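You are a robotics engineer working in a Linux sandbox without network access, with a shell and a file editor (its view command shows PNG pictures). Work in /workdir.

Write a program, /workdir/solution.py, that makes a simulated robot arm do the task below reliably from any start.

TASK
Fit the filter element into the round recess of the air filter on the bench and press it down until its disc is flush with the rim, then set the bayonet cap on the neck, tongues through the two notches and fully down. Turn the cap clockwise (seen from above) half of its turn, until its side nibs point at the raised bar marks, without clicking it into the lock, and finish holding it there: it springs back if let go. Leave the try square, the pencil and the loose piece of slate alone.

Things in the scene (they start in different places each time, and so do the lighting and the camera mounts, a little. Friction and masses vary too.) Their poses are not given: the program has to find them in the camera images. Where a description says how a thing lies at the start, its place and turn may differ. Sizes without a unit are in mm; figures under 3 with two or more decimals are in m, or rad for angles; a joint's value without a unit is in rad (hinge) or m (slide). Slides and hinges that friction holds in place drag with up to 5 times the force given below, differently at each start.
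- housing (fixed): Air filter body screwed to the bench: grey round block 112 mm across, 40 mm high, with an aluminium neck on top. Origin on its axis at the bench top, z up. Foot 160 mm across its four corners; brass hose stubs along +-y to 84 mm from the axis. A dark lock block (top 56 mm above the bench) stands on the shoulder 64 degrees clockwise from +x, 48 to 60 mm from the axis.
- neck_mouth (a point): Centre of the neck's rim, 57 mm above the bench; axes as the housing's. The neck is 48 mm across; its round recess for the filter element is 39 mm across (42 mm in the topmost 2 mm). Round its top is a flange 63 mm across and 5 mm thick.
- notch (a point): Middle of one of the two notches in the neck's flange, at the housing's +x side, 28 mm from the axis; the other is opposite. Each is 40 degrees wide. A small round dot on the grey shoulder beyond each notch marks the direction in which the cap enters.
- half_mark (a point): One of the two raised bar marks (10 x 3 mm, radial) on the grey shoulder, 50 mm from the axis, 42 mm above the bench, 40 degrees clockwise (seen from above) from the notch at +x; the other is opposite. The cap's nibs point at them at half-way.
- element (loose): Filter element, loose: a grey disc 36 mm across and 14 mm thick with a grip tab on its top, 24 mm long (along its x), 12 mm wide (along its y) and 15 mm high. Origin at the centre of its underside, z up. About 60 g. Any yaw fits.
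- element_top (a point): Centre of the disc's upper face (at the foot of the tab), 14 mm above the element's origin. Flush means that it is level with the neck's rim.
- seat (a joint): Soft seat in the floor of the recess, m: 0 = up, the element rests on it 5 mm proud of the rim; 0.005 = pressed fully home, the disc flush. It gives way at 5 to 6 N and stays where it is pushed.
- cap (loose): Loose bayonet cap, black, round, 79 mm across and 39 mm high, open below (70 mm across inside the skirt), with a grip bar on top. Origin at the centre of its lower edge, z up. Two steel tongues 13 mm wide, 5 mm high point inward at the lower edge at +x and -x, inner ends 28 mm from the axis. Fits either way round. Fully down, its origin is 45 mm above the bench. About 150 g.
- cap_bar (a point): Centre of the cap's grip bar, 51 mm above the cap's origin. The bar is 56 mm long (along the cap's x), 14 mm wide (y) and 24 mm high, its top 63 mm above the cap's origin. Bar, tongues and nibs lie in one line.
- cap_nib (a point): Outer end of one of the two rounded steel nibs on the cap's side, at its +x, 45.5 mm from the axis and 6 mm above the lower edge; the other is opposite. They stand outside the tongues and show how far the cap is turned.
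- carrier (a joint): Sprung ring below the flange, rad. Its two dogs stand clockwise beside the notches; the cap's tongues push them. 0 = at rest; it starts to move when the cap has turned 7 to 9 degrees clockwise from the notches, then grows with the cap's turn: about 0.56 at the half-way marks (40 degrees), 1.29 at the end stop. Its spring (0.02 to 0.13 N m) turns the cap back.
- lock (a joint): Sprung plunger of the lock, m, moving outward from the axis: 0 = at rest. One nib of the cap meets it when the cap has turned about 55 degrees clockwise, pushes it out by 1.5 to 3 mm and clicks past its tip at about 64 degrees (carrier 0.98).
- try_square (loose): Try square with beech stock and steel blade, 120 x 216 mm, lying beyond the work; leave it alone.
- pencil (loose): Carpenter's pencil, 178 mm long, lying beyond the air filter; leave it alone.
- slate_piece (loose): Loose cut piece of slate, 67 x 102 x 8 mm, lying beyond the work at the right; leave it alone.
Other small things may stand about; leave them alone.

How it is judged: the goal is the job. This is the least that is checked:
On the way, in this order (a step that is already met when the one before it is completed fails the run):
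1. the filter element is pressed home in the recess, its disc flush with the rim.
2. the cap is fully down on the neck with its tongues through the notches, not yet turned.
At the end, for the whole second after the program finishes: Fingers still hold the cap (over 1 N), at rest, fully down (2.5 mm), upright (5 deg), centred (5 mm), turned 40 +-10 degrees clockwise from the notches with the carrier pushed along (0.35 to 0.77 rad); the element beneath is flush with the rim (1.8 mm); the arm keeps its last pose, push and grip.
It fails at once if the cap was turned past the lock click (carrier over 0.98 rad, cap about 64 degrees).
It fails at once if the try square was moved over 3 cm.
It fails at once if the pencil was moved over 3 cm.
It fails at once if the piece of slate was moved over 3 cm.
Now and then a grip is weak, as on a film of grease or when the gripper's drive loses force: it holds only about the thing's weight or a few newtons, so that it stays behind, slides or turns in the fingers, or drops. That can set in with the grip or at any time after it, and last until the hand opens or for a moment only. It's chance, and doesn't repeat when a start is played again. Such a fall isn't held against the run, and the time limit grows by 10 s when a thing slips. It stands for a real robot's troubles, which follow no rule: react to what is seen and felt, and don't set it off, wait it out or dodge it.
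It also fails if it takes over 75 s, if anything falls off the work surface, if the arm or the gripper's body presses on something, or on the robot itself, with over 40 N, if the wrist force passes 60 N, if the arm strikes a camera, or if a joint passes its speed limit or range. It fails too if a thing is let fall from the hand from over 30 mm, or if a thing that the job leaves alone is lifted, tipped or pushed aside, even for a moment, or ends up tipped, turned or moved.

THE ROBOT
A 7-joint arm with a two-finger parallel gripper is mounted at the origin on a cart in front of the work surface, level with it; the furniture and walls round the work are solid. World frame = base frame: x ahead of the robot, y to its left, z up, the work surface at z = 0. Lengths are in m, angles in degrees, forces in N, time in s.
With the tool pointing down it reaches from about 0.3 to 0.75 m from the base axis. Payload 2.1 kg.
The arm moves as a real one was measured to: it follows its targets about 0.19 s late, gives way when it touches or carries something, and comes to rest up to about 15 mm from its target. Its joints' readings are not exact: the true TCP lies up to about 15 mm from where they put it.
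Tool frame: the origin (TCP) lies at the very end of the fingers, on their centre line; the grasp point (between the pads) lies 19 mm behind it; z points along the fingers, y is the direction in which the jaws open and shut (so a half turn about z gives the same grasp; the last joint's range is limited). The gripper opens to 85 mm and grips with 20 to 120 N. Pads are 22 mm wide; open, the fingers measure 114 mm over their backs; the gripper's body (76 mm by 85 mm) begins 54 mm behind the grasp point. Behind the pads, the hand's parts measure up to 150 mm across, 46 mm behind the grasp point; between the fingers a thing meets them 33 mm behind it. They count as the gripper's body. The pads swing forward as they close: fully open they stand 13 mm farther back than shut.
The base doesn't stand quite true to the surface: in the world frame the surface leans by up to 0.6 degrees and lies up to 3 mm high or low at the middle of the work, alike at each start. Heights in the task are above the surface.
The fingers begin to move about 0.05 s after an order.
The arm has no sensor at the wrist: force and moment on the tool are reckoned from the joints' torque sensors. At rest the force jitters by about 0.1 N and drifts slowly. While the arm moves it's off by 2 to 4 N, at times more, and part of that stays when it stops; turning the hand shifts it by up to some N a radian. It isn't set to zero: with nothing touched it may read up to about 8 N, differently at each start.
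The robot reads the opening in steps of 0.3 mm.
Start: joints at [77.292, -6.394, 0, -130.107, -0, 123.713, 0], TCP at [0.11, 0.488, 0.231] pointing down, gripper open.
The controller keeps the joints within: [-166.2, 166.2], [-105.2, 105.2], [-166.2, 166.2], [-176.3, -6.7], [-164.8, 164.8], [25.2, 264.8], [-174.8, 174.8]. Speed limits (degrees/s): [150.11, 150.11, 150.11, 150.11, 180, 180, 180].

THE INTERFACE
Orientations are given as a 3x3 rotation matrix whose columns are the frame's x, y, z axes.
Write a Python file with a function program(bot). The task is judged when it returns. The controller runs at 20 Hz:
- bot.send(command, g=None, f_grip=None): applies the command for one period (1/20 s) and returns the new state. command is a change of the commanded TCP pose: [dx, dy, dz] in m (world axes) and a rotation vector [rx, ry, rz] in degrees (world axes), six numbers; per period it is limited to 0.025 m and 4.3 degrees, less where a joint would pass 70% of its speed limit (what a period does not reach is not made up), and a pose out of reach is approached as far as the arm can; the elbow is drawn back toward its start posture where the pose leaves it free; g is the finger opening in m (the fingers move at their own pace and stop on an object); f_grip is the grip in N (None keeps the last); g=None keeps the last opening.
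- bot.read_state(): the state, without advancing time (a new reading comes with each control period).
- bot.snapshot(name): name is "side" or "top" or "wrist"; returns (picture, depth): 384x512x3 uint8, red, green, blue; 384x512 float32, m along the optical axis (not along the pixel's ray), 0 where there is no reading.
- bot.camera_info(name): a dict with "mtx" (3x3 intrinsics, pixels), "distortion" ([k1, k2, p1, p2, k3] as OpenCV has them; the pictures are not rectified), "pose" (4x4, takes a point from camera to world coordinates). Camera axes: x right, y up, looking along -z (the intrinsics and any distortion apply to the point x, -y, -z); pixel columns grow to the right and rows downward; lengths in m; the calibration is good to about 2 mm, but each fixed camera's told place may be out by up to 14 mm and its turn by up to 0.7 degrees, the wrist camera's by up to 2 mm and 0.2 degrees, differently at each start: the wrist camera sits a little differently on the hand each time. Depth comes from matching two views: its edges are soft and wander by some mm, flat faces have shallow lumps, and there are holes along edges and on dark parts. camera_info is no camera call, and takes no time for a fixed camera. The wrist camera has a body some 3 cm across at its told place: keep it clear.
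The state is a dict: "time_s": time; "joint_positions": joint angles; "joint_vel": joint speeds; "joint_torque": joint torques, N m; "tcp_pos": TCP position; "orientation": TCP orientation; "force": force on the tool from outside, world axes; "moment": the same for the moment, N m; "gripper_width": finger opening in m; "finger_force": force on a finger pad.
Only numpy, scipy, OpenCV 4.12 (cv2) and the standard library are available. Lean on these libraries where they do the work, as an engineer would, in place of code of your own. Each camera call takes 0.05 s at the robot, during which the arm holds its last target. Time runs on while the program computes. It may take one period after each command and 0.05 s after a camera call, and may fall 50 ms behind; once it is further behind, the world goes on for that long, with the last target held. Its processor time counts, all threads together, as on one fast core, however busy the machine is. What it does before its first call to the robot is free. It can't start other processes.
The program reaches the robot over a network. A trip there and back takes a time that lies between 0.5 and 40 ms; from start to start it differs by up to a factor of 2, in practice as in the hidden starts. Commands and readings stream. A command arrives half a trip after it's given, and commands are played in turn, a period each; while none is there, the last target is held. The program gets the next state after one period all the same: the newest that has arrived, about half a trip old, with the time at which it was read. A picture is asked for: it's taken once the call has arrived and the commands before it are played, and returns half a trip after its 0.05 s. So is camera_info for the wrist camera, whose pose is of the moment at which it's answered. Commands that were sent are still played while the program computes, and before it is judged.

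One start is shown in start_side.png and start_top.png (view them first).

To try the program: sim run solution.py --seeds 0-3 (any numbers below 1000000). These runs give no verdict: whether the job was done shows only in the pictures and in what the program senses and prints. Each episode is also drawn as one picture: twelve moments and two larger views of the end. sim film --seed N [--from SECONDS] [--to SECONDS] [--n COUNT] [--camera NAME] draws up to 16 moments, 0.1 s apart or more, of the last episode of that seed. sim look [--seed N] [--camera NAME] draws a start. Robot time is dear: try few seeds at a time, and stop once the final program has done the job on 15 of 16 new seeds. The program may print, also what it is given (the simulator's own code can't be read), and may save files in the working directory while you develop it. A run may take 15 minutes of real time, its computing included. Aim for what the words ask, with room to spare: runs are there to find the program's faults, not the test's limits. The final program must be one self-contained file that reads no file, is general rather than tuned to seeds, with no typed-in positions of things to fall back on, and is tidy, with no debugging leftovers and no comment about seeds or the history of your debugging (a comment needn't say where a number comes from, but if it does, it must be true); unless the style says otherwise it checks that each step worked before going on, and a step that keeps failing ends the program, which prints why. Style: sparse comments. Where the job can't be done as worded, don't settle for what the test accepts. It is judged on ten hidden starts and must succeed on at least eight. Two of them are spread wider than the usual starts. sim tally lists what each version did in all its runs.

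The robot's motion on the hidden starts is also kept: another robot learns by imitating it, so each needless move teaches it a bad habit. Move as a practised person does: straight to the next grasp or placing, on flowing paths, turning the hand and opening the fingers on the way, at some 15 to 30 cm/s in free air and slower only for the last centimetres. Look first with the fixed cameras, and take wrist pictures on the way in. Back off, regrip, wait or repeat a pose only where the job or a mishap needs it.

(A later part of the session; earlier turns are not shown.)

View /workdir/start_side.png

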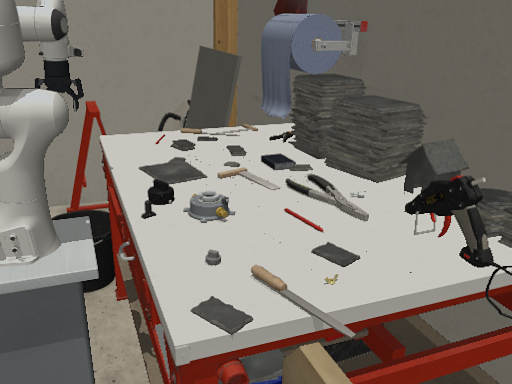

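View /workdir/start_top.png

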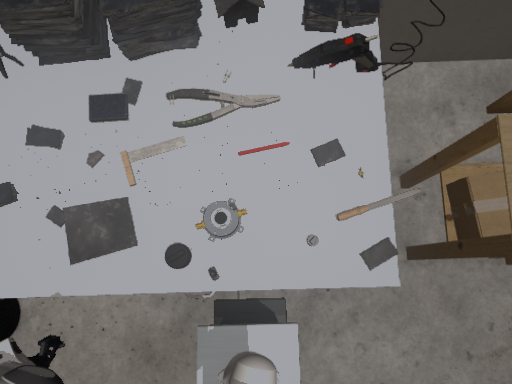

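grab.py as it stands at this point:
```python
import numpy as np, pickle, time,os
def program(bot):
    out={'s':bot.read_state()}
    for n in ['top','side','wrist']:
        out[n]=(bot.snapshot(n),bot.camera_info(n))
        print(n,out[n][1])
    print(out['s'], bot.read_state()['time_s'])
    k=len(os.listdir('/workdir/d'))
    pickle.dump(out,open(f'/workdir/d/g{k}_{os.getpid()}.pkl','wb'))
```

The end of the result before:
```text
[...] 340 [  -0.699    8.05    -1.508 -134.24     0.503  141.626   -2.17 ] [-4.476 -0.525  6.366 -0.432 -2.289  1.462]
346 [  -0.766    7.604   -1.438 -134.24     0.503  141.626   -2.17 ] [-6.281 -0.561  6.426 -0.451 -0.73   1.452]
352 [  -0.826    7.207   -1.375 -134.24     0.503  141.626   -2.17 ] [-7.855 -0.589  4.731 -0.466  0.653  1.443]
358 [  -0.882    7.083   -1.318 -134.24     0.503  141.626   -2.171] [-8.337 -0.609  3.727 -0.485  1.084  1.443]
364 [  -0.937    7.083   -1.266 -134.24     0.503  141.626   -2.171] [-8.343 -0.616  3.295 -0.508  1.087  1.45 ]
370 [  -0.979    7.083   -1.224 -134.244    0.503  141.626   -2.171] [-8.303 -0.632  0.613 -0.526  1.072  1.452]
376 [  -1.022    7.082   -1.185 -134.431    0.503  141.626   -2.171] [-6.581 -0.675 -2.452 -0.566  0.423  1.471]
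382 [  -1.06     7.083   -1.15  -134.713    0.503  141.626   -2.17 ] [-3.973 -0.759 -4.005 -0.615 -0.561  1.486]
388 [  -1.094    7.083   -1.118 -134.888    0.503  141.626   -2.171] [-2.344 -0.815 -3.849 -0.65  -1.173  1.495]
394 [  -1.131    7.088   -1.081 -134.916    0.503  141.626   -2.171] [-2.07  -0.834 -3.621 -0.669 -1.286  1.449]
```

```bash
cd /workdir; cat > grab.py <<'E'
import pickle,os,time
def program(bot):
    out={'top':(bot.snapshot('top'),bot.camera_info('top'))}
    pickle.dump(out,open('/workdir/d/g%d.pkl'%int(out['top'][1]['pose'][0,3]*1e6),'wb'))
E
sim run grab.py --seeds 2-11 | grep -c ran; python3 base.py; python3 -c "
import cv2,numpy as np,pickle,glob
ims=[pickle.load(open(f,'rb'))['top'][0][0][110:310,90:410,::-1] for f in sorted(glob.glob('d/g*.pkl'))]
cv2.imwrite('v.png',cv2.resize(np.vstack([np.hstack(ims[i:i+3]) for i in range(0,12,3)]),None,fx=1.8,fy=1.8,interpolation=cv2.INTER_CUBIC))"
```

View /workdir/v.png

```text
10
cap [ 0.464 -0.152] 0.043716323 0.3719412 -0.01358918821600863
el [0.58 0.28] 0.060343146 0.16464241 -0.01358918821600863
ho [0.468 0.086] 0.1277965 0.629161 -0.01358918821600863
cap [ 0.452 -0.172] 0.030246126 0.38498306 0.005373673702821824
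el [0.464 0.174] 0.0818465 0.17367548 0.005373673702821824
ho [ 0.658 -0.056] 0.15123169 0.7013355 0.005373673702821824
cap [0.436 0.28 ] 0.14771108 0.3690685 -0.0008711848047300297
el [ 0.52 -0.24] 0.16055243 0.18693507 -0.0008711848047300297
ho [0.478 0.   ] 0.117048845 0.6775874 -0.0008711848047300297
cap [0.612 0.126] 0.083565176 0.3582055 0.008779610815485728
el [ 0.362 -0.296] 0.16682006 0.18491697 0.008779610815485728
ho [0.48  0.034] 0.20752028 0.7804314 0.008779610815485728
cap [0.492 0.222] 0.07736158 0.4093392 -0.011394312610666146
el [ 0.512 -0.25 ] 0.13738361 0.18547265 -0.011394312610666146
ho [ 0.496 -0.01 ] 0.17475402 0.759745 -0.011394312610666146
cap [0.434 0.22 ] 0.083744064 0.4018509 0.001217678139726397
el [ 0.446 -0.176] 0.14882706 0.18382978 0.001217678139726397
ho [0.612 0.054] 0.2155092 0.71353287 0.001217678139726397
cap [0.55  0.176] 0.23472795 0.41475844 0.0009632635436613857
el [ 0.454 -0.236] 0.1566214 0.16076699 0.0009632635436613857
ho [0.442 0.002] 0.4692036 0.7819492 0.0009632635436613857
cap [ 0.494 -0.208] 0.11769137 0.367463 0.006085597574662982
el [0.434 0.292] 0.15976779 0.16801232 0.006085597574662982
ho [ 0.506 -0.02 ] 0.11698954 0.6461768 0.006085597574662982
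cap [ 0.396 -0.212] 0.23720212 0.39760992 -0.007538171688535655
el [0.434 0.142] 0.08893813 0.1570279 -0.007538171688535655
ho [ 0.514 -0.052] 0.2927091 0.7988798 -0.007538171688535655
cap [ 0.406 -0.17 ] 0.09006801 0.3782509 -0.003504182773907627
el [0.412 0.16 ] 0.069735125 0.17208648 -0.003504182773907627
ho [ 0.594 -0.03 ] 0.1767379 0.74390006 -0.003504182773907627
cap [ 0.51  -0.238] 0.05114016 0.41626266 -0.00525451994066517
el [0.49  0.238] 0.10854512 0.2138469 -0.00525451994066517
ho [0.564 0.006] 0.2578267 0.72089404 -0.00525451994066517
cap [ 0.552 -0.128] 0.13395657 0.2802121 0.008824338496030704
el [0.416 0.222] 0.1247979 0.17623791 0.008824338496030704
ho [0.506 0.052] 0.13944003 0.79959506 0.008824338496030704
```

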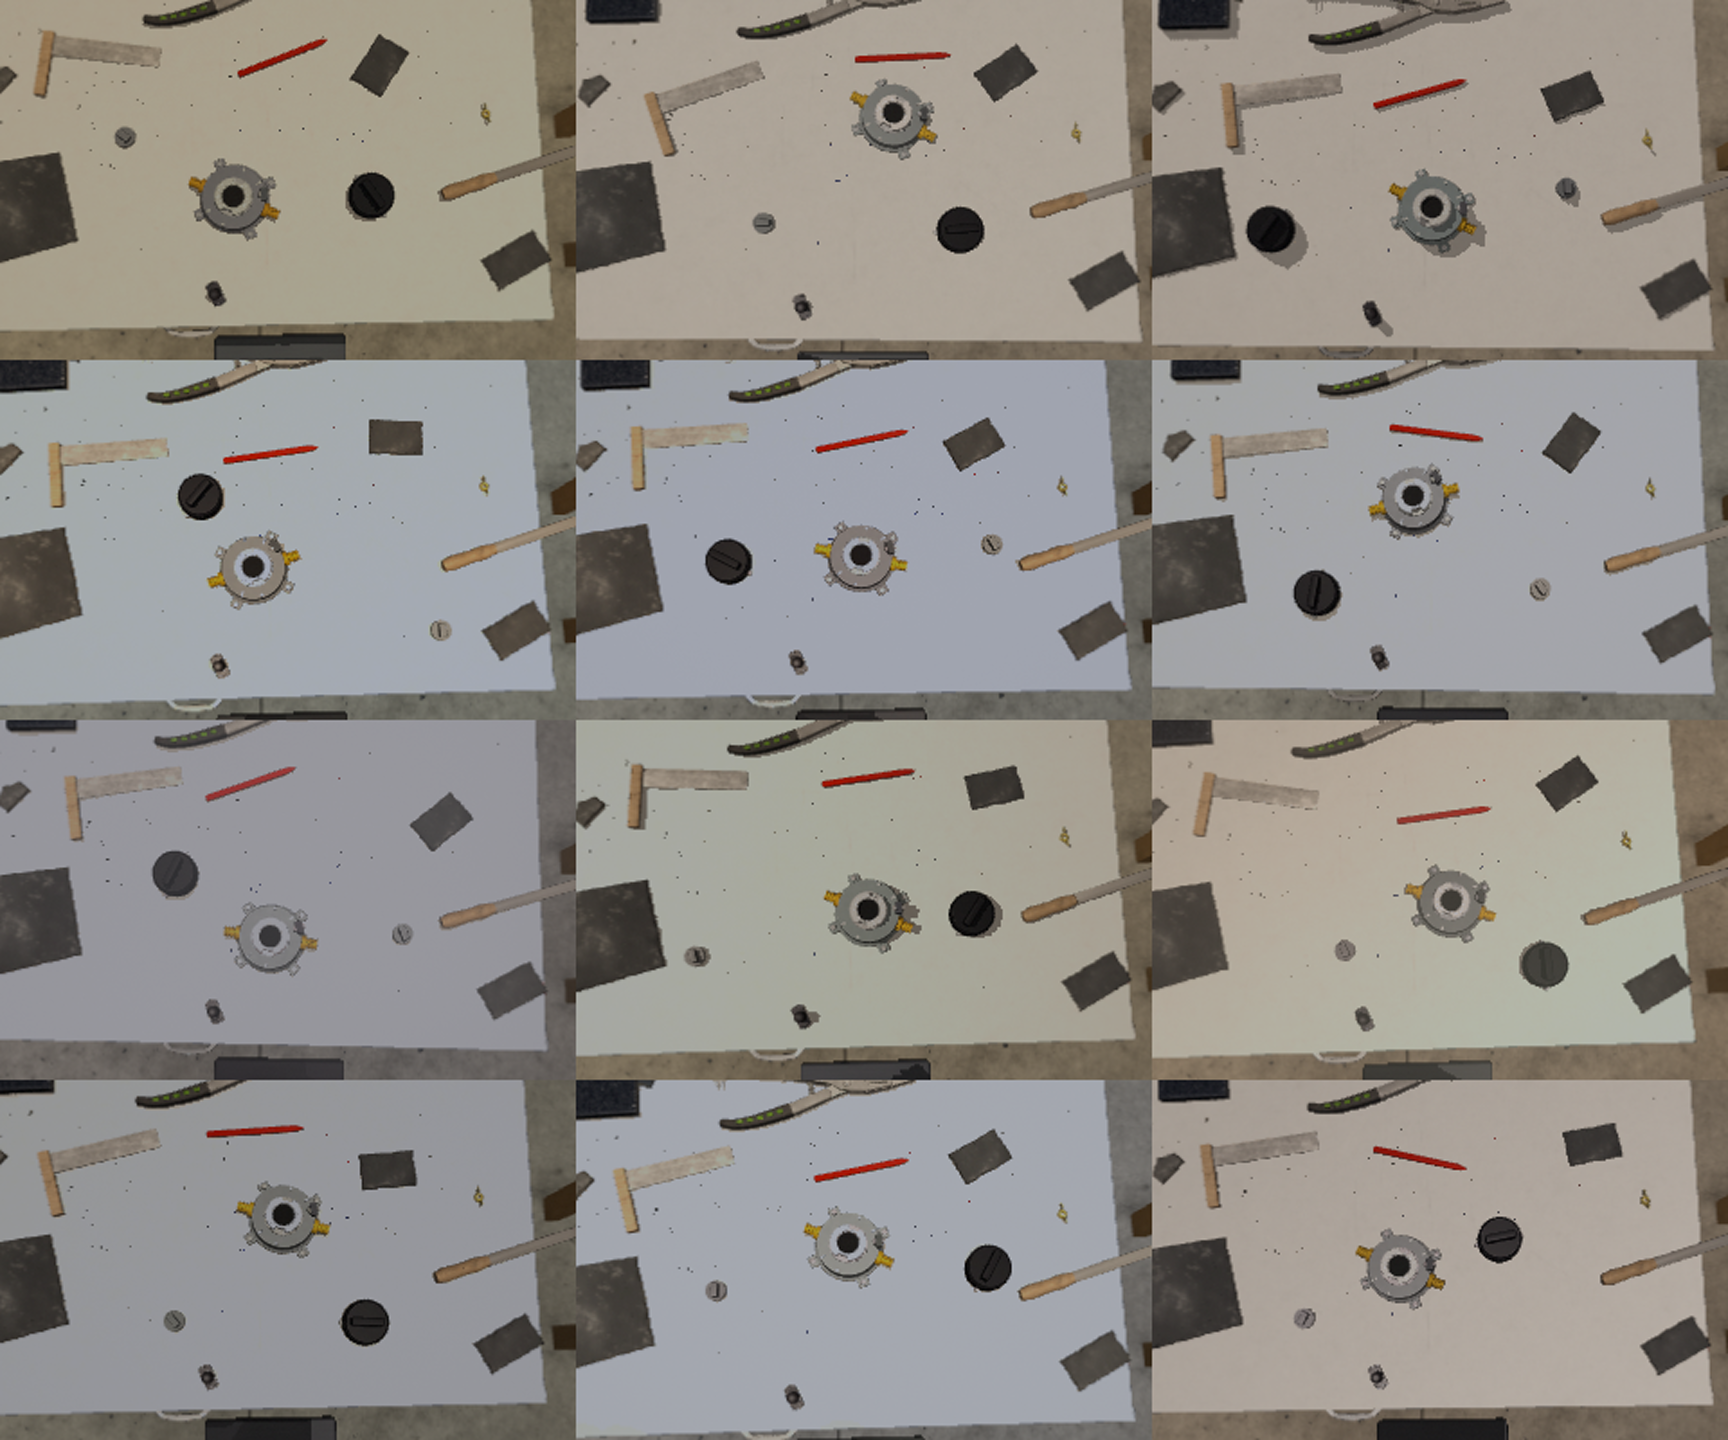

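```bash
cd /workdir; cat > solution.py <<'E'
"""Press the filter element into the air filter, set the bayonet cap on and hold it half turned."""
from dataclasses import dataclass

import cv2
import numpy as np
from scipy.optimize import least_squares
from scipy.spatial.transform import Rotation

cv2.setNumThreads(1)

DT = 0.05
UP = np.array([0.0, 0.0, 1.0])
FLIP = np.diag([1.0, -1.0, -1.0])
SPEED = 0.19                    # mean speeds; the peaks are pi/2 times these
TURN_SPEED = np.radians(48)
OPENING = 0.036
TIP_GAP = 0.003                 # from the fingertips to the face that the handle stands on
TRIES = 4

SHOULDER_R, SHOULDER_Z = 0.056, 0.040
FLANGE_R, RIM_Z = 0.0315, 0.057
CAP_DOWN_Z = 0.045
HALF_TURN = np.radians(-40)


@dataclass(frozen=True)
class Part:
    name: str
    radius: float
    height: float
    handle_length: float
    handle_width: float
    handle_height: float
    grip: float


ELEMENT = Part("element", 0.018, 0.014, 0.024, 0.012, 0.015, 70)
CAP = Part("cap", 0.0395, 0.039, 0.056, 0.014, 0.024, 70)


@dataclass
class Place:
    """Centre of a thing's underside, and the direction of its x axis up to a half turn."""
    pos: np.ndarray
    yaw: float


class Failure(Exception):
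    """The job can't go on."""


class Mishap(Exception):
    """A step went wrong and may be tried again."""


def rot(vector):
    return cv2.Rodrigues(np.asarray(vector, float))[0]


def rotvec(matrix):
    return Rotation.from_matrix(matrix).as_rotvec()


def wrap_half(angle):
    return (angle + np.pi / 2) % np.pi - np.pi / 2


def norm(vector):
    return float(np.linalg.norm(vector))


# ---------------------------------------------------------------- vision

class View:
    """A picture with its camera's pose (OpenCV axes) in a frame whose z is up."""

    def __init__(self, rgb, depth, lens, R, t):
        self.rgb, self.depth, self.lens, self.R, self.t = rgb, depth, lens, R, t

    def turned(self, R, centre, to):
        return View(self.rgb, self.depth, self.lens, R @ self.R, R @ (self.t - centre) + to)

    def project(self, points):
        local = (points - self.t) @ self.R
        xy = local[..., :2] / local[..., 2:]
        r2 = np.minimum((xy ** 2).sum(-1, keepdims=True), 1.0)
        K = self.lens["mtx"]
        pixels = xy * (1 + self.lens["distortion"][0] * r2) * K.diagonal()[:2] + K[:2, 2]
        return pixels.astype(np.float32), local[..., 2]

    def surface(self, points):
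        """What the rays through a 2-D array of points hit; NaN where there is no reading."""
        pixels, distance = self.project(points)
        depth = cv2.remap(self.depth, pixels, None, cv2.INTER_LINEAR, borderValue=np.nan)
        return self.t + (points - self.t) * (depth / distance)[..., None]

    def heights(self, points):
        return self.surface(points)[..., 2]

    def grey(self, points):
        grey = cv2.cvtColor(self.rgb, cv2.COLOR_RGB2GRAY).astype(np.float32)
        return cv2.remap(grey, self.project(points)[0], None, cv2.INTER_LINEAR)


def take_picture(bot, name):
    rgb, depth = bot.snapshot(name)
    depth = cv2.medianBlur(depth, 3)
    depth[depth <= 0] = np.nan
    return rgb, depth


def grid(centre, z, reach, step):
    n = int(round(reach / step))
    x, y = np.mgrid[-n:n + 1, -n:n + 1] * step
    return np.dstack([x + centre[0], y + centre[1], np.full(x.shape, z)])


def polar(centre, z, angles, radii):
    x, y = np.outer(np.cos(angles), radii), np.outer(np.sin(angles), radii)
    return np.dstack([x + centre[0], y + centre[1], np.zeros(x.shape) + np.reshape(z, (-1, 1))])


def ring(inner, outer, step):
    offsets = grid((0, 0), 0, outer + step, step)
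    r = np.hypot(offsets[..., 0], offsets[..., 1])
    kernel = ((r >= inner) & (r < outer)).astype(np.float32)
    return kernel / kernel.sum()


def correlate(image, kernel):
    return cv2.filter2D(image.astype(np.float32), -1, kernel.astype(np.float32),
                        borderType=cv2.BORDER_CONSTANT)


def fit_plane(points, centre, z, tolerances):
    """Upward normal, and height at the centre, of the face near height z; None if there is none."""
    points = points[np.isfinite(points[..., 2])]
    A = np.c_[points[:, :2] - centre[:2], np.ones(len(points))]
    plane = np.array([0, 0, z])
    for tolerance in tolerances:
        near = abs(A @ plane - points[:, 2]) < tolerance
        if near.sum() < 30:
            return None
        plane = np.linalg.lstsq(A[near], points[near, 2], rcond=None)[0]
    normal = np.r_[-plane[:2], 1]
    return normal / norm(normal), plane[2]


def fit_bench(view, centre, reach):
    points = view.surface(grid(centre, 0, reach, reach / 30))
    low = points[..., 2][abs(points[..., 2]) < 0.035]
    if low.size < 100:
        return None
    return fit_plane(points, centre, np.median(low), (0.010, 0.005, 0.003, 0.002))


def find_disc(view, guess, z, radius, reach, tall):
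    """Rough centre of a round face at height z that carries nothing higher than `tall`."""
    step = max(0.001, radius / 20)
    points = grid(guess, z, reach + 1.3 * radius, step)
    h = view.heights(points) - z
    raised = ((h > -0.007) & (h < tall + 0.005)) * 1.0 - (h <= -0.007)
    band = max(0.005, 0.2 * radius)
    score = (correlate(raised, ring(radius - 2 * band, radius, step))
             - correlate(raised, ring(radius, radius + band, step)))
    score[np.hypot(*(points[..., :2] - guess[:2]).T).T > reach] = -2
    best = np.unravel_index(score.argmax(), score.shape)
    return points[best][:2] if score[best] > 0.5 else None


def face_height(view, centre, z, inner, outer):
    h = view.heights(polar(centre, z, np.radians(np.arange(0, 360, 4)), np.linspace(inner, outer, 5)))
    h = h[abs(h - z) < 0.008]
    return float(np.median(h)) if h.size > 25 else None


def edge_points(view, centre, z, radius):
    """Points of the outline of a round face, where the depth steps down from it."""
    drop, step = 0.005, 0.00025
    angles = np.radians(np.arange(0, 360, 2))
    outward = np.c_[np.cos(angles), np.sin(angles)]
    # Where the side wall is in sight the step is met on the wall, elsewhere at the face's edge.
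    wall_seen = outward @ (view.t[:2] - centre) > radius
    radii = radius + np.arange(-0.004, 0.004, step)
    h = view.heights(polar(centre, z - drop * wall_seen, angles, radii)) - z
    inside = h > -drop
    good = inside[:, 0] & ~inside[:, -1] & (h < 0.003).all(1)
    return (centre + outward * (radii[0] + (inside.sum(1) - 0.5) * step)[:, None])[good]


def fit_circles(view, centre, circles):
    """Common centre of round faces, given as (height, radius); None if too little of them is seen."""
    for _ in range(2):
        found = [edge_points(view, centre, z, radius) for z, radius in circles]
        points = np.vstack(found)
        radii = np.concatenate([np.full(len(p), c[1] + 0.0002) for p, c in zip(found, circles)])
        if len(points) < 20:
            return None
        fit = least_squares(lambda c: 1000 * (np.hypot(*(points - c).T) - radii), centre,
                            loss="cauchy", f_scale=0.7, x_scale=0.001, ftol=1e-3, max_nfev=8)
        centre = fit.x
    return centre if (abs(fit.fun) < 1.2).sum() >= max(18, len(points) / 2) else None


def handle_yaw(view, part, centre, z):
    points = grid(centre, z + part.handle_height, part.radius * 0.85, part.radius / 30)
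    h = view.heights(points) - z
    known = (h < part.handle_height + 0.005).astype(np.float32)
    high = known * (h > 0.75 * part.handle_height)
    high = cv2.GaussianBlur(high, (0, 0), 1.5) / (cv2.GaussianBlur(known, (0, 0), 1.5) + 1e-4)
    offset = (points[..., 0] - centre[0] + 1j * (points[..., 1] - centre[1]))[high > 0.5]
    share = offset.size * (part.radius / 30) ** 2 / (part.handle_length * part.handle_width)
    return np.angle((offset ** 2).sum()) / 2 if 0.4 < share < 1.7 else None


def locate_part(view, part, guess, reach):
    """Place of a part that stands upright at the height of the guess."""
    z = guess[2] + part.height
    centre = find_disc(view, guess, z, part.radius, reach, part.handle_height)
    if centre is None:
        return None
    z = face_height(view, centre, z, 0.55 * part.radius, 0.85 * part.radius)
    if z is None:
        return None
    centre = fit_circles(view, centre, [(z, part.radius)])
    yaw = None if centre is None else handle_yaw(view, part, centre, z)
    return None if yaw is None else Place(np.r_[centre, z - part.height], yaw)


def locate_housing(view, guess, reach):
    z = guess[2] + SHOULDER_Z
    centre = find_disc(view, guess, z, SHOULDER_R, reach, RIM_Z - SHOULDER_Z)
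    if centre is None:
        return None
    z = face_height(view, centre, z, 0.040, 0.051)
    if z is None:
        return None
    centre = fit_circles(view, centre, [(z, SHOULDER_R), (z - SHOULDER_Z + RIM_Z, FLANGE_R)])
    return None if centre is None else np.r_[centre, z - SHOULDER_Z]


def notch_yaw(view, housing):
    """Direction of the notches, and the number of degrees over which a notch's edges were matched."""
    z = housing[2] + RIM_Z
    angles = np.radians(np.arange(0, 360, 0.5))
    h = view.heights(polar(housing, z, angles, np.linspace(0.0275, 0.0295, 4))) - z
    gap = np.where(h < 0.003, np.clip((-0.0035 - h) / 0.002, -1, 1), 0).mean(1)
    gap = gap[:360] + gap[360:]
    apart = abs(wrap_half(angles[:360, None] - angles[:360]))
    score = np.where(apart < np.radians(20), 1, -1.0 * (apart < np.radians(32))) @ gap / 2
    return wrap_half(angles[score.argmax()]), score.max()


def locate_in_hand(view, part):
    """Underside centre and pitch of the held part, from a view in the hand's frame."""
    z = -TIP_GAP
    points = view.surface(polar((0, 0), z, np.radians(np.arange(95, 266, 3)),
                                np.linspace(0.45, 0.9, 12) * part.radius))
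    points = points[(abs(points[..., 1]) > part.handle_width / 2 + 0.002)
                    | (points[..., 0] < -part.handle_length / 2 - 0.002)]
    low = points[:, 2][(points[:, 2] > -0.025) & (points[:, 2] < 0.004)]
    if low.size < 30:
        return None
    plane = fit_plane(points[points[:, 2] < 0.006], np.zeros(2), np.median(low), (0.005, 0.002, 0.001))
    if plane is None:
        return None
    normal, z = plane
    pitch = np.arctan2(normal[0], normal[2])
    if abs(pitch) < np.radians(3):
        pitch, z = 0.0, np.median(low)
    tilt = rot([0, pitch, 0])
    upright = view.turned(tilt.T, UP * z, np.zeros(3))
    centre = find_disc(upright, np.zeros(2), 0, part.radius, 0.015, 0)
    centre = None if centre is None else fit_circles(upright, centre, [(0, part.radius)])
    if centre is None:
        return None
    return UP * z + tilt @ np.r_[centre, -part.height], pitch


def survey(bot):
    """Rough places of the housing, the element and the cap, from the top camera."""
    rgb, depth = take_picture(bot, "top")
    lens = bot.camera_info("top")
    view = View(rgb, depth, lens, lens["pose"][:3, :3] @ FLIP, lens["pose"][:3, 3])
    middle, step = np.array([0.53, 0.0]), 0.0025
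    bench = fit_bench(view, middle, 0.25)
    if bench is None:
        raise Failure("the top camera doesn't show the bench")
    view = view.turned(rot(np.cross(bench[0], UP)), np.r_[middle, bench[1]], np.r_[middle, 0])
    points = grid(middle, 0.02, 0.48, step)[70:-65]
    height = view.heights(points)
    known = np.isfinite(height)
    height = np.where(known, np.clip(height, -0.01, 0.07), 0)
    slope = np.array(np.gradient(cv2.GaussianBlur(np.log(view.grey(points) + 10), (0, 0), 0.8)))
    slope /= np.hypot(*slope) + 0.02
    reach = np.hypot(points[..., 0], points[..., 1])
    free = (reach > 0.3) & (reach < 0.8)

    def mean_height(inner, outer):
        kernel = ring(inner, outer, step)
        return correlate(height, kernel) / (correlate(known, kernel) + 1e-3)

    def roundness(radius):
        kernel = ring(radius - step, radius + step, step)
        outward = grid((0, 0), 0, len(kernel) // 2 * step, step)[..., :2] / radius
        return sum(correlate(slope[i], kernel * outward[..., i]) for i in range(2))

    def best(name, radius, dark_radius, lowest, highest, z):
        rise = mean_height(0, 0.75 * radius) - mean_height(radius + 0.008, radius + 0.018)
        misfit = np.maximum(0, np.maximum(lowest - rise, rise - highest)) / lowest
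        score = np.where(free, roundness(dark_radius) - misfit, -1)
        index = np.unravel_index(score.argmax(), score.shape)
        if score[index] < 0.3:
            raise Failure(f"the top camera doesn't show the {name}")
        free[np.linalg.norm(points - points[index], axis=-1) < radius + 0.03] = False
        point = view.t + (points[index] - view.t) * (view.t[2] - z) / (view.t[2] - points[index][2])
        return point * [1, 1, 0]

    def with_yaw(part, pos):
        patch = grid(pos, part.height + part.handle_height / 2, part.radius, 0.001)
        inner = np.linalg.norm(patch[..., :2] - pos[:2], axis=-1) < part.radius - 0.008
        gx, gy = np.gradient(cv2.GaussianBlur(view.grey(patch), (0, 0), 1))
        return Place(pos, np.angle(-((gx + 1j * gy)[inner] ** 2).sum()) / 2)

    housing = best("housing", SHOULDER_R, 0.019, 0.032, 0.055, 0.05)
    cap = best("cap", CAP.radius, CAP.radius, 0.028, 0.058, 0.03)
    element = best("element", ELEMENT.radius, ELEMENT.radius, 0.010, 0.026, 0.012)
    return housing, with_yaw(ELEMENT, element), with_yaw(CAP, cap)


# ---------------------------------------------------------------- motion

XY, Z, XYZ, TILT, YAW, PITCH = [0, 1], [2], [0, 1, 2], [3, 4], [5], [6]


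def hand_axes(pose):
    """The hand's frame is the tool's with z up. A pose is x, y, z, tilt x, tilt y, yaw, pitch."""
    return rot([pose[3], pose[4], 0]) @ rot(UP * pose[5]) @ rot([0, pose[6], 0])


class Arm:
    """Plays overlapping smooth moves, and feeds back what the arm lacks against a model of its lag."""
    DELAY, LAG = 0.05, 0.075
    GAIN, INTEGRAL_GAIN = 0.9, 4.5

    def __init__(self, bot):
        self.bot = bot
        self.lens = bot.camera_info("wrist")
        self.state = bot.read_state()
        self.mount_R = self.axes.T @ self.lens["pose"][:3, :3] @ FLIP
        self.mount_t = self.axes.T @ (self.lens["pose"][:3, 3] - self.pos)
        self.goal = np.r_[self.pos, 0, 0, np.arctan2(self.axes[1, 0], self.axes[0, 0]), 0]
        self.sent = (self.pos, self.axes)
        self.moves = []
        self.clock = 0.0
        self.history = [(-np.inf, self.goal.copy())]
        self.tip = np.zeros(3)          # the point that is steered, in the hand's frame
        self.error = np.zeros(4)        # x, y, z, yaw
        self.trim = np.zeros(4)
        self.feedback = np.ones(4)
        self.forces = [self.state["force"]]
        self.opening, self.grip = None, None

    @property
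    def pos(self):
        return self.state["tcp_pos"]

    @property
    def axes(self):
        return self.state["orientation"] @ FLIP

    @property
    def level(self):
        return rot([*self.goal[TILT], 0])

    @property
    def tip_pos(self):
        return self.pos + self.level.T @ self.axes @ self.tip

    def force(self, periods=3):
        return np.mean(self.forces[-periods:], axis=0)

    def move(self, axes, value, duration, delay=0.0):
        change = np.zeros(7)
        change[axes] = value - self.goal[axes]
        self.goal = self.goal + change
        self.moves.append((self.clock + delay, max(duration, DT), change))

    def time_left(self, axes=range(7)):
        ends = [start + span for start, span, change in self.moves if change[axes].any()]
        return max([self.clock] + ends) - self.clock

    def reference(self):
        pose = self.goal.copy()
        for start, span, change in self.moves:
            pose -= change * (1 + np.cos(np.pi * np.clip((self.clock - start) / span, 0, 1))) / 2
        return pose

    def halt(self, axes):
        self.goal[axes] = self.reference()[axes]
        for _, _, change in self.moves:
            change[axes] = 0

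    def expected(self):
        """The pose that an arm without friction would have now."""
        times, poses = map(np.array, zip(*self.history))
        age = np.clip((self.state["time_s"] - times - self.DELAY) / self.LAG, 0, 50)
        reached = 1 - (1 + age) * np.exp(-age)
        return poses[0] + reached[1:] @ np.diff(poses, axis=0)

    def step(self):
        self.clock += DT
        self.moves = [m for m in self.moves if m[0] + m[1] > self.clock]
        pose, expected = self.reference(), self.expected()
        axes = hand_axes(expected)
        self.error = np.r_[expected[XYZ] + axes @ self.tip - self.pos - self.axes @ self.tip,
                           rotvec(axes @ self.axes.T)[2]]
        limit = np.array([0.005, 0.005, 0.005, 0.03])
        error = np.clip(self.error, -limit, limit)
        self.trim = np.clip(self.trim + self.feedback * self.INTEGRAL_GAIN * DT * error,
                            -4 * limit, 4 * limit)
        correction = self.trim + self.feedback * self.GAIN * error
        self.history = self.history[-20:] + [(self.state["time_s"], pose)]

        turn = rotvec(rot(UP * correction[3]) @ hand_axes(pose) @ self.sent[1].T)
        turn *= min(1, np.radians(4.2) / (norm(turn) + 1e-9))
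        shift = pose[XYZ] + correction[:3] - self.sent[0]
        shift *= min(1, 0.024 / (norm(shift) + 1e-9))
        self.sent = (self.sent[0] + shift, rot(turn) @ self.sent[1])
        self.state = self.bot.send(np.r_[shift, np.degrees(turn)], g=self.opening, f_grip=self.grip)
        self.forces = self.forces[-20:] + [self.state["force"]]

    def look(self):
        """Wrist picture, as a view in the world's frame, one in the hand's, and the TCP's place."""
        before, axes = self.state, self.axes
        rgb, depth = take_picture(self.bot, "wrist")
        self.state = self.bot.read_state()
        share = np.clip(1 - DT / max(self.state["time_s"] - before["time_s"], DT), 0, 1)
        pos = before["tcp_pos"] + share * (self.pos - before["tcp_pos"])
        axes = rot(share * rotvec(self.axes @ axes.T)) @ axes
        in_hand = View(rgb, depth, self.lens, self.mount_R, self.mount_t)
        return in_hand.turned(axes, np.zeros(3), pos), in_hand, pos

    def sees(self, point, radius):
        """Whether a round thing lies in the part of the wrist picture that the fingers leave free."""
        view = View(None, None, self.lens, self.axes @ self.mount_R, self.pos + self.axes @ self.mount_t)
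        pixels = view.project(polar(point, point[2], np.arange(8) * np.pi / 4, [radius]))[0]
        return bool(((pixels > 10) & (pixels < [500, 260])).all())
E
cat > t_top.py <<'E'
import pickle,glob,time,numpy as np,cv2,sys
import solution as S
class B:
    def __init__(s,o):s.o=o
    def snapshot(s,n):return s.o['top'][0]
    def camera_info(s,n):return s.o['top'][1]
src=open('solution.py').read().replace("        if score[index] < 0.3:","        s2=score.copy();s2[np.linalg.norm(points - points[index], axis=-1)<.03]=-1;i2=np.unravel_index(s2.argmax(),s2.shape);print('%s %.2f (%.2f %s) rise %.0f |'%(name,score[index],s2.max(),points[i2][:2].round(2),rise[index]*1e3),end=' ')\n        if score[index] < 0.3:")
ns={'__name__':'solution'};exec(src,ns)
ims=[]
for f in sorted(glob.glob(sys.argv[1])):
    o=pickle.load(open(f,'rb'));t=time.process_time();h,e,c=ns['survey'](B(o));print('%.3f'%(time.process_time()-t))
    ci=o['top'][1];v=S.View(o['top'][0][0],None,ci,ci['pose'][:3,:3]@S.FLIP,ci['pose'][:3,3]);r=[]
    for p,R in((e,.025),(c,.05)):
        g=v.grey(S.grid(p.pos,.02,R,R/70));g=cv2.cvtColor(cv2.normalize(g**.4,None,0,255,32).astype('u1'),8)
        d=np.array([np.sin(p.yaw),np.cos(p.yaw)])
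        for k in(1,-1):cv2.line(g,(70+k*d*55).astype(int),(70+k*d*70).astype(int),(0,0,255),2)
        r.append(g)
    ims.append(np.hstack(r))
ims+=[ims[0]*0]*(-len(ims)%4)
cv2.imwrite('v.png',np.vstack([np.hstack(ims[i:i+4]) for i in range(0,len(ims),4)]))
E
python3 t_top.py 'd/g*.pkl'
```

View /workdir/v.png

```text
housing 0.96 (0.50 [ 0.49 -0.15]) rise 44 | cap 0.94 (0.15 [ 0.5  -0.16]) rise 47 | element 0.88 (0.81 [0.3  0.12]) rise 18 | 0.144
housing 0.96 (0.36 [ 0.46 -0.19]) rise 40 | cap 0.95 (-0.03 [ 0.48 -0.17]) rise 46 | element 0.87 (0.77 [0.32 0.1 ]) rise 18 | 0.130
housing 0.96 (0.49 [0.46 0.29]) rise 43 | cap 0.94 (0.06 [0.46 0.3 ]) rise 47 | element 0.90 (0.76 [0.29 0.1 ]) rise 18 | 0.125
housing 0.96 (0.43 [0.64 0.12]) rise 41 | cap 0.88 (0.14 [0.64 0.15]) rise 46 | element 0.80 (0.75 [0.31 0.09]) rise 14 | 0.126
housing 0.96 (0.45 [0.5  0.25]) rise 40 | cap 0.91 (0.02 [0.5  0.26]) rise 39 | element 0.83 (0.72 [0.32 0.1 ]) rise 17 | 0.125
housing 0.96 (0.38 [0.42 0.24]) rise 37 | cap 0.90 (0.09 [0.44 0.25]) rise 45 | element 0.82 (0.73 [0.32 0.11]) rise 16 | 0.123
housing 0.93 (0.30 [0.55 0.2 ]) rise 43 | cap 0.85 (0.05 [0.57 0.2 ]) rise 42 | element 0.80 (0.71 [0.31 0.1 ]) rise 20 | 0.123
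housing 0.96 (0.42 [ 0.49 -0.2 ]) rise 39 | cap 0.93 (-0.14 [ 0.47 -0.23]) rise 44 | element 0.84 (0.78 [0.32 0.1 ]) rise 15 | 0.121
housing 0.93 (0.38 [ 0.42 -0.23]) rise 41 | cap 0.89 (-0.09 [ 0.4  -0.25]) rise 46 | element 0.86 (0.74 [0.31 0.11]) rise 20 | 0.123
housing 0.96 (0.32 [ 0.41 -0.2 ]) rise 38 | cap 0.93 (-0.08 [ 0.44 -0.17]) rise 44 | element 0.87 (0.73 [0.32 0.1 ]) rise 20 | 0.125
housing 0.96 (0.39 [ 0.53 -0.26]) rise 39 | cap 0.91 (-0.03 [ 0.54 -0.26]) rise 45 | element 0.85 (0.73 [0.3  0.11]) rise 21 | 0.125
housing 0.96 (0.38 [ 0.57 -0.14]) rise 43 | cap 0.89 (0.05 [ 0.58 -0.13]) rise 46 | element 0.83 (0.73 [0.32 0.09]) rise 14 | 0.123
```

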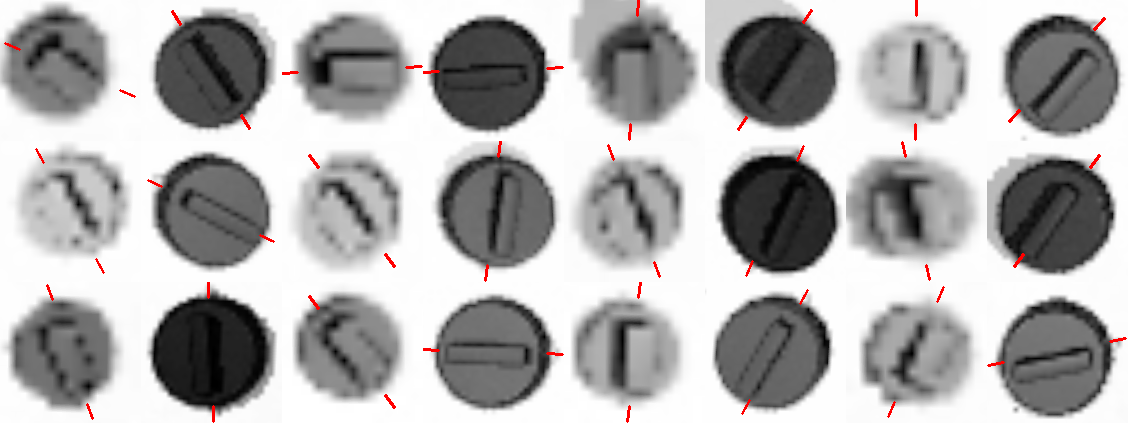

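```bash
cd /workdir; python3 - <<'E'
s=open('solution.py').read()
s=s.replace("""    slope = np.array(np.gradient(cv2.GaussianBlur(np.log(view.grey(points) + 10), (0, 0), 0.8)))
""","""    grey = view.grey(points)
    slope = np.array(np.gradient(cv2.GaussianBlur(np.log(grey + 10), (0, 0), 0.8)))
""")
s=s.replace("""    def best(name, radius, dark_radius, lowest, highest, z):""","""    def best(name, radius, dark_radius, lowest, highest, z, penalty=0):""")
s=s.replace("roundness(dark_radius) - misfit, -1)","roundness(dark_radius) - misfit - penalty, -1)")
s=s.replace("""    element = best("element", ELEMENT.radius, ELEMENT.radius, 0.010, 0.026, 0.012)
""","""    black = np.median(view.grey(grid(cap, CAP.height, 0.02, step)))
    shade = (correlate(grey, ring(0, 0.014, step)) - black) / (np.median(grey) - black)
    element = best("element", ELEMENT.radius, ELEMENT.radius, 0.010, 0.026, 0.012,
                   penalty=2 * np.maximum(0, 0.4 - shade))
""")
s+='''

# ---------------------------------------------------------------- the job

class Job:
    def __init__(self, bot):
        self.housing, element, cap = survey(bot)
        self.places = {ELEMENT: element, CAP: cap}
        self.arm = Arm(bot)
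        self.notch, self.notch_score = None, 0
        self.held = None

    def step(self):
        self.arm.step()
        if self.held and self.arm.state["gripper_width"] < self.held.handle_width - 0.005:
            raise Mishap(f"the {self.held.name} slipped out of the fingers")

    def run(self, until, timeout=6.0):
        for _ in range(round(timeout / DT)):
            if until():
                return True
            self.step()
        return False

    def pause(self, seconds):
        self.run(lambda: False, seconds)

    def look(self, near):
        """Wrist views. A lean of the bench is taken for an error of the joints, and is undone."""
        view, in_hand, tcp = self.arm.look()
        bench = fit_bench(view, near, 0.12)
        level = self.arm.level
        if bench and bench[0][2] > np.cos(np.radians(4)):
            tilt = np.cross(UP, bench[0])
            self.arm.move(TILT, tilt[:2], 0.6)
            level = rot(tilt)
        return view.turned(level.T, tcp, tcp), in_hand

    def travel(self, pos, yaw, clear_z):
        """Start for a pose, rising first while the TCP is under clear_z."""
        arm = self.arm
        start = arm.goal[XY]
        way = pos[:2] - start
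        rise = clear_z - arm.goal[2]
        lift = 0.45 + 5 * abs(pos[2] - arm.goal[2])
        delay = 0.5 * lift if rise > 0 else 0
        span = max(0.35 + norm(way) / SPEED * 0.9, abs(yaw - arm.goal[5]) / TURN_SPEED)
        arm.move(Z, pos[2], lift if rise > 0 else max(span, lift))
        arm.move(YAW, yaw, span, delay)
        arm.move(XY, pos[:2], span, delay)

    def steer(self, pos, yaw):
        """Bend the moves under way to a corrected goal."""
        arm = self.arm
        left = arm.time_left(XY)
        arm.move(XY, pos[:2], max(left, 0.3 + norm(pos[:2] - arm.goal[XY]) / 0.1))
        arm.move(YAW, yaw, max(left, 0.3 + abs(yaw - arm.goal[5]) / TURN_SPEED))

    def grasp_yaw(self, part):
        place = self.places[part]
        middle = np.arctan2(place.pos[1], place.pos[0]) + np.radians(15)
        return middle + wrap_half(place.yaw - middle)

    def set_off_for(self, part):
        self.arm.opening = OPENING
        self.travel(self.places[part].pos + UP * 0.10, self.grasp_yaw(part), 0.085)

    def sight(self, part, reach):
        arm = self.arm
        view, _ = self.look(self.places[part].pos)
        place = locate_part(view, part, self.places[part].pos, reach)
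        if place:
            self.places[part] = place
            self.steer(place.pos, arm.goal[5] + wrap_half(place.yaw - arm.goal[5]))
        return place is not None

    def pick(self, part):
        arm = self.arm
        top = self.places[part].pos + UP * part.height
        self.run(lambda: arm.time_left(XY) < 0.3 or
                 (arm.time_left(XY) < 0.9 and arm.sees(top, part.radius + 0.01)))
        while not self.sight(part, 0.05):
            if arm.time_left() == 0:
                raise Mishap(f"the wrist camera doesn't show the {part.name}")
            self.pause(0.3)
        self.run(lambda: arm.time_left(XY + YAW) < 0.4)
        depth = part.height + TIP_GAP
        span = 0.55 + 6 * (arm.goal[2] - self.places[part].pos[2] - depth)
        arm.move(Z, self.places[part].pos[2] + depth, span)
        self.pause(0.35)
        if self.sight(part, 0.015):
            arm.move(Z, self.places[part].pos[2] + depth, arm.time_left(Z))
        rest = arm.force(8)[2]
        self.run(lambda: arm.force()[2] - rest > 12 or
                 (arm.time_left() == 0 and norm(arm.pos - arm.goal[XYZ]) < 0.0025), 2.0)
        if arm.force()[2] - rest > 12:
            raise Mishap(f"the fingers met something on the way to the {part.name}")
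        arm.opening, arm.grip = 0.0, part.grip
        self.pause(0.2)
        arm.feedback[:] = 0
        self.run(lambda: arm.state["finger_force"] > 0.5 * part.grip, 0.6)
        arm.feedback[:] = 1
        if abs(arm.state["gripper_width"] - part.handle_width) > 0.003:
            raise Mishap(f"the fingers didn't close on the {part.name}'s handle")
        self.held = part
        arm.tip = -UP * depth

    def aim(self, z, yaw):
        """TCP position that puts the held part's underside at height z on the housing's axis."""
        return self.housing + UP * z - rot(UP * yaw) @ rot([0, self.arm.goal[6], 0]) @ self.arm.tip

    def sight_housing(self, reach):
        arm = self.arm
        view, in_hand = self.look(self.housing)
        hold = locate_in_hand(in_hand, self.held)
        if hold:
            arm.tip = hold[0]
            arm.move(PITCH, -hold[1], 0.5)
        housing = locate_housing(view, self.housing, reach)
        if housing is not None:
            self.housing = housing
            self.read_notches(view)
        return hold is not None and housing is not None

    def read_notches(self, view):
        yaw, score = notch_yaw(view, self.housing)
        if score > max(self.notch_score, 30):
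            self.notch, self.notch_score = yaw, score

    def carry(self, z, yaw):
        """Bring the held part over the neck, with its underside at height z."""
        arm = self.arm
        self.travel(self.aim(z, yaw), yaw, self.aim(z, yaw)[2] - 0.01)
        self.run(lambda: arm.time_left(XY) < 0.3 or
                 (arm.time_left(XY) < 0.7 and arm.sees(self.housing + UP * RIM_Z, 0.025)))
        self.sight_housing(0.05)
        self.steer(self.aim(z, yaw), yaw)
        self.run(lambda: arm.time_left(XY + YAW) == 0)
        for _ in range(3):
            seen = self.sight_housing(0.03)
            self.steer(self.aim(z, yaw), yaw)
            if seen:
                return
            self.pause(0.3)
        raise Mishap(f"the wrist camera doesn't show the {self.held.name} over the neck")

    def lower(self, z, push):
        """Lower the held part until it is borne, aiming at height z. Returns the force at rest."""
        arm = self.arm
        yaw = arm.goal[5]
        above = self.aim(RIM_Z + 0.004, yaw)[2]
        arm.move(Z, above, 0.5 + 8 * (arm.goal[2] - above))
        self.run(lambda: arm.time_left() < 0.25)
        self.run(lambda: norm(arm.error[:2]) < 0.0012, 0.8)
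        rest = arm.force(8)
        end = self.aim(z - 0.004, yaw)[2]
        arm.move(Z, end, 0.35 + (arm.goal[2] - end) / 0.04)
        self.run(lambda: arm.force(2)[2] - rest[2] > push, 2.0)
        arm.halt(Z)
        return rest

    def depth(self):
        return self.arm.tip_pos[2] - self.housing[2]

    def press(self, rest, force, until, timeout):
        arm = self.arm
        arm.feedback[2] = 0

        def pushing():
            lack = force - (arm.force(2)[2] - rest[2])
            arm.goal[2] -= np.clip(0.00015 * lack, -0.002, 0.002)
            return until()
        return self.run(pushing, timeout)

    def let_go(self, z_before):
        arm = self.arm
        self.held, arm.opening = None, OPENING
        arm.move(Z, z_before, 0.3)
        self.pause(0.3)
        arm.feedback[:] = 1
        arm.tip = np.zeros(3)

    def fit_element(self):
        arm = self.arm
        self.set_off_for(ELEMENT)
        self.pick(ELEMENT)
        self.carry(RIM_Z + 0.022, (arm.goal[5] + self.grasp_yaw(CAP)) / 2)
        rest = self.lower(RIM_Z - 0.009, 4)
        self.press(rest, 42, lambda: arm.force(2)[2] - rest[2] > 34, 3)
        print("pressed", self.depth())
        self.let_go(arm.pos[2])
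        self.set_off_for(CAP)
        self.run(lambda: self.depth() > RIM_Z + 0.015)
        view, _ = self.look(self.housing)
        self.housing = locate_housing(view, self.housing, 0.01)
        z = self.housing[2] + RIM_Z
        self.read_notches(view)
        print("proud", face_height(view, self.housing, z, 0.009, 0.016) - face_height(view, self.housing, z, 0.023, 0.029))

    def fit_cap(self):
        arm = self.arm
        self.pick(CAP)
        middle = np.arctan2(self.housing[1], self.housing[0]) + np.radians(20)
        yaw = middle + wrap_half(self.notch - middle)
        self.carry(RIM_Z + ELEMENT.handle_height + 0.015, yaw)
        rest = self.lower(CAP_DOWN_Z, 5)
        self.press(rest, 8, lambda: False, 0.3)
        print("cap at", self.depth())
        if self.depth() > CAP_DOWN_Z + 0.005:
            raise Failure("cap not down")
        arm.move(YAW, yaw + HALF_TURN, 1.1)
        self.press(rest, 8, lambda: False, 1.5)
        self.look(self.housing)
        print("cap at", self.depth())


def program(bot):
    try:
        job = Job(bot)
        job.fit_element()
        job.fit_cap()
    except (Failure, Mishap) as reason:
        print("Stopped:", reason)
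'''
open('solution.py','w').write(s)
E
cat > dbg_tail.py <<'E'


# ---- development logging
import pickle as _pk, traceback as _tb
_L={'steps':[],'pics':[],'ev':[]}
_A=[None]
def _now(): return _A[0].state['time_s'] if _A[0] else 0
def _fmt(r):
    if isinstance(r,Place): return '%s yaw %.1f'%(np.round(r.pos*1e3,1),np.degrees(r.yaw))
    if isinstance(r,np.ndarray): return str(np.round(r*1e3,1))
    if isinstance(r,tuple): return ' '.join(_fmt(x) for x in r)
    if isinstance(r,float): return '%.4f'%r
    return str(r)
def _wrap(n):
    f=globals()[n]
    def g(*a,**k):
        r=f(*a,**k); _L['ev'].append('%.2f %s %s'%(_now(),n,_fmt(r))); return r
    globals()[n]=g
for _n in('survey','locate_part','locate_housing','notch_yaw','locate_in_hand'): _wrap(_n)
def _wrapm(n):
    f=getattr(Job,n)
    def g(*a,**k):
        _L['ev'].append('%.2f > %s'%(_now(),n))
        try: r=f(*a,**k)
        except Mishap as e:
            _L['ev'].append('%.2f ! %s %s'%(_now(),n,e)); raise
        if r is not None and n!='lower':_L['ev'].append('%.2f < %s %s'%(_now(),n,_fmt(r)))
        return r
    setattr(Job,n,g)
for _n in [n for n in vars(Job) if not n.startswith('_') and n not in('step','run','pause','look','steer','aim','depth','grasp_yaw','read_notches','sight','sight_housing','travel','grasp_yaw','load','seat_yaw','notch_direction')]: _wrapm(_n)
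_st=Arm.step;_lk=Arm.look;_tp=take_picture
def _step(s):
    _A[0]=s;_st(s);_L['steps'].append(dict(s=s.state,ref=s.reference(),err=s.error,trim=s.trim,sent=s.sent,tip=s.tip_pos))
def _look(s):
    r=_lk(s);v=r[0];_L['pics'].append((s.state['time_s'],v.rgb,v.depth,v.lens,v.R,v.t,r[1].R,r[1].t,r[2]));return r
def take_picture(bot,n):
    r=_tp(bot,n)
    if n=='top' and 'top' not in _L:_L['top']=((r[0],np.nan_to_num(r[1])),bot.camera_info(n))
    return r
Arm.step=_step;Arm.look=_look
_prog=program
def program(bot):
    try:_prog(bot)
    except Exception:print(_tb.format_exc())
    k='r%d'%int(_L['top'][1]['pose'][0,3]*1e6)
    print(k)
    if _VERB:print('\n'.join(_L['ev']))
    _pk.dump(_L,open('/workdir/d/%s.pkl'%k,'wb'))
E
cat > go.sh <<'E'
(cat solution.py; echo "_VERB=${2:-1}"; cat dbg_tail.py) > dev.py; sim run dev.py --seeds $1
E
cat > tr.py <<'E'
import pickle,sys,numpy as np
np.set_printoptions(precision=1,suppress=True,linewidth=220,floatmode='fixed')
L=pickle.load(open(f'd/{sys.argv[1]}.pkl','rb'));a,b,n=map(float,sys.argv[2:5])
for d in L['steps'][::int(n)]:
    s=d['s'];R=s['orientation']
    if a<=s['time_s']<=b:print('%.2f'%s['time_s'],'tip',d['tip']*1e3,'e',d['err'][:3]*1e3,'I',d['trim'][:3]*1e3,'cz %.1f'%((d['sent'][0][2]-s['tcp_pos'][2])*1e3),'ypr',np.degrees([np.arctan2(R[1,0],R[0,0]),R[1,2]-d['ref'][3],-R[0,2]-d['ref'][4]]),'F',s['force'],'w %.1f %.0f'%(s['gripper_width']*1e3,s['finger_force']))
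E
cat > pv.py <<'E'
import pickle,sys,numpy as np,cv2
L=pickle.load(open(f'd/{sys.argv[1]}.pkl','rb'));ims=[]
for p in L['pics']:
    im=((p[1][...,::-1]/255.)**.7*255).astype('u1').copy()
    if len(sys.argv)>2: im[np.isnan(p[2])]=(0,0,160)
    cv2.putText(im,'%.2f'%p[0],(5,20),0,.7,(0,0,255),2);ims.append(im)
ims+=[ims[0]*0]*(-len(ims)%4)
cv2.imwrite('v.png',cv2.resize(np.vstack([np.hstack(ims[i:i+4]) for i in range(0,len(ims),4)]),None,fx=.85,fy=.85,interpolation=cv2.INTER_AREA))
E
python3 t_top.py 'd/g*.pkl' | cut -d'|' -f3; bash go.sh 2
```

```text
 element 0.88 (0.58 [ 0.47 -0.3 ]) rise 18 
 element 0.87 (0.60 [0.31 0.1 ]) rise 18 
 element 0.89 (0.57 [ 0.46 -0.32]) rise 16 
 element 0.80 (0.69 [0.31 0.09]) rise 14 
 element 0.83 (0.59 [0.31 0.1 ]) rise 17 
 element 0.82 (0.58 [ 0.49 -0.31]) rise 16 
 element 0.80 (0.54 [ 0.48 -0.32]) rise 20 
 element 0.84 (0.61 [ 0.49 -0.32]) rise 15 
 element 0.86 (0.58 [ 0.48 -0.31]) rise 20 
 element 0.87 (0.57 [ 0.49 -0.32]) rise 20 
 element 0.85 (0.60 [0.3  0.11]) rise 21 
 element 0.83 (0.61 [0.3  0.09]) rise 14 
seed 2: ran (20.98 s, 0.1 s of it while the program computed)
  peaks (forces smoothed over 0.04 s; joint_speed as a share of its limit): {'wrist_N': 37.41, 'joint_speed': 0.32}
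  printed:
    pressed 0.042738981992060894
    proud 0.00023458091548987647
    cap at 0.04530940033651834
    cap at 0.04544114815077339
    r341419
    0.00 survey [506.4 -20.    0. ] [435.5 294.3   0. ] yaw 10.9 [ 493.9 -206.1    0. ] yaw -36.9
    0.00 > fit_element
    0.00 > set_off_for
    0.00 > pick
    2.12 locate_part [434.1 296.9   1.1] yaw 13.0
    2.54 locate_part [434.3 296.4   1.8] yaw 16.2
    4.64 > carry
    6.77 locate_in_hand [  1.4  -0.4 -17.7] 0.0000
    6.77 locate_housing [505.5 -24.5   4. ]
    6.77 notch_yaw -0.4276 57.4944
    7.19 locate_in_hand [  1.4  -0.3 -17.7] 0.0000
    7.19 locate_housing [504.9 -26.2   4.4]
    7.19 notch_yaw -0.4014 60.3946
    7.19 > lower
    8.59 > press
    9.79 < press True
    9.79 > let_go
    10.09 > set_off_for
    10.78 locate_housing [505.  -26.8   5.5]
    10.78 notch_yaw -0.4014 120.7800
    10.78 > fit_cap
    10.78 > pick
    11.51 locate_part None
    11.89 locate_part [ 493.4 -216.9    6.3] yaw -41.4
    12.38 locate_part None
    14.12 > carry
    15.26 locate_in_hand None
    15.26 locate_housing [500.2 -25.9   5. ]
    15.26 notch_yaw -0.4014 113.7601
    15.99 locate_in_hand [ -0.5  -0.5 -42.6] 0.0000
    15.99 locate_housing [504.6 -27.3   4.2]
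    15.99 notch_yaw 0.0000 0.0000
    15.99 > lower
    17.79 > press
    18.09 < press False
    18.09 > press
    19.59 < press False
seed 2 drawn, picture: /workdir/pics/film_14_2.png
1 run
```

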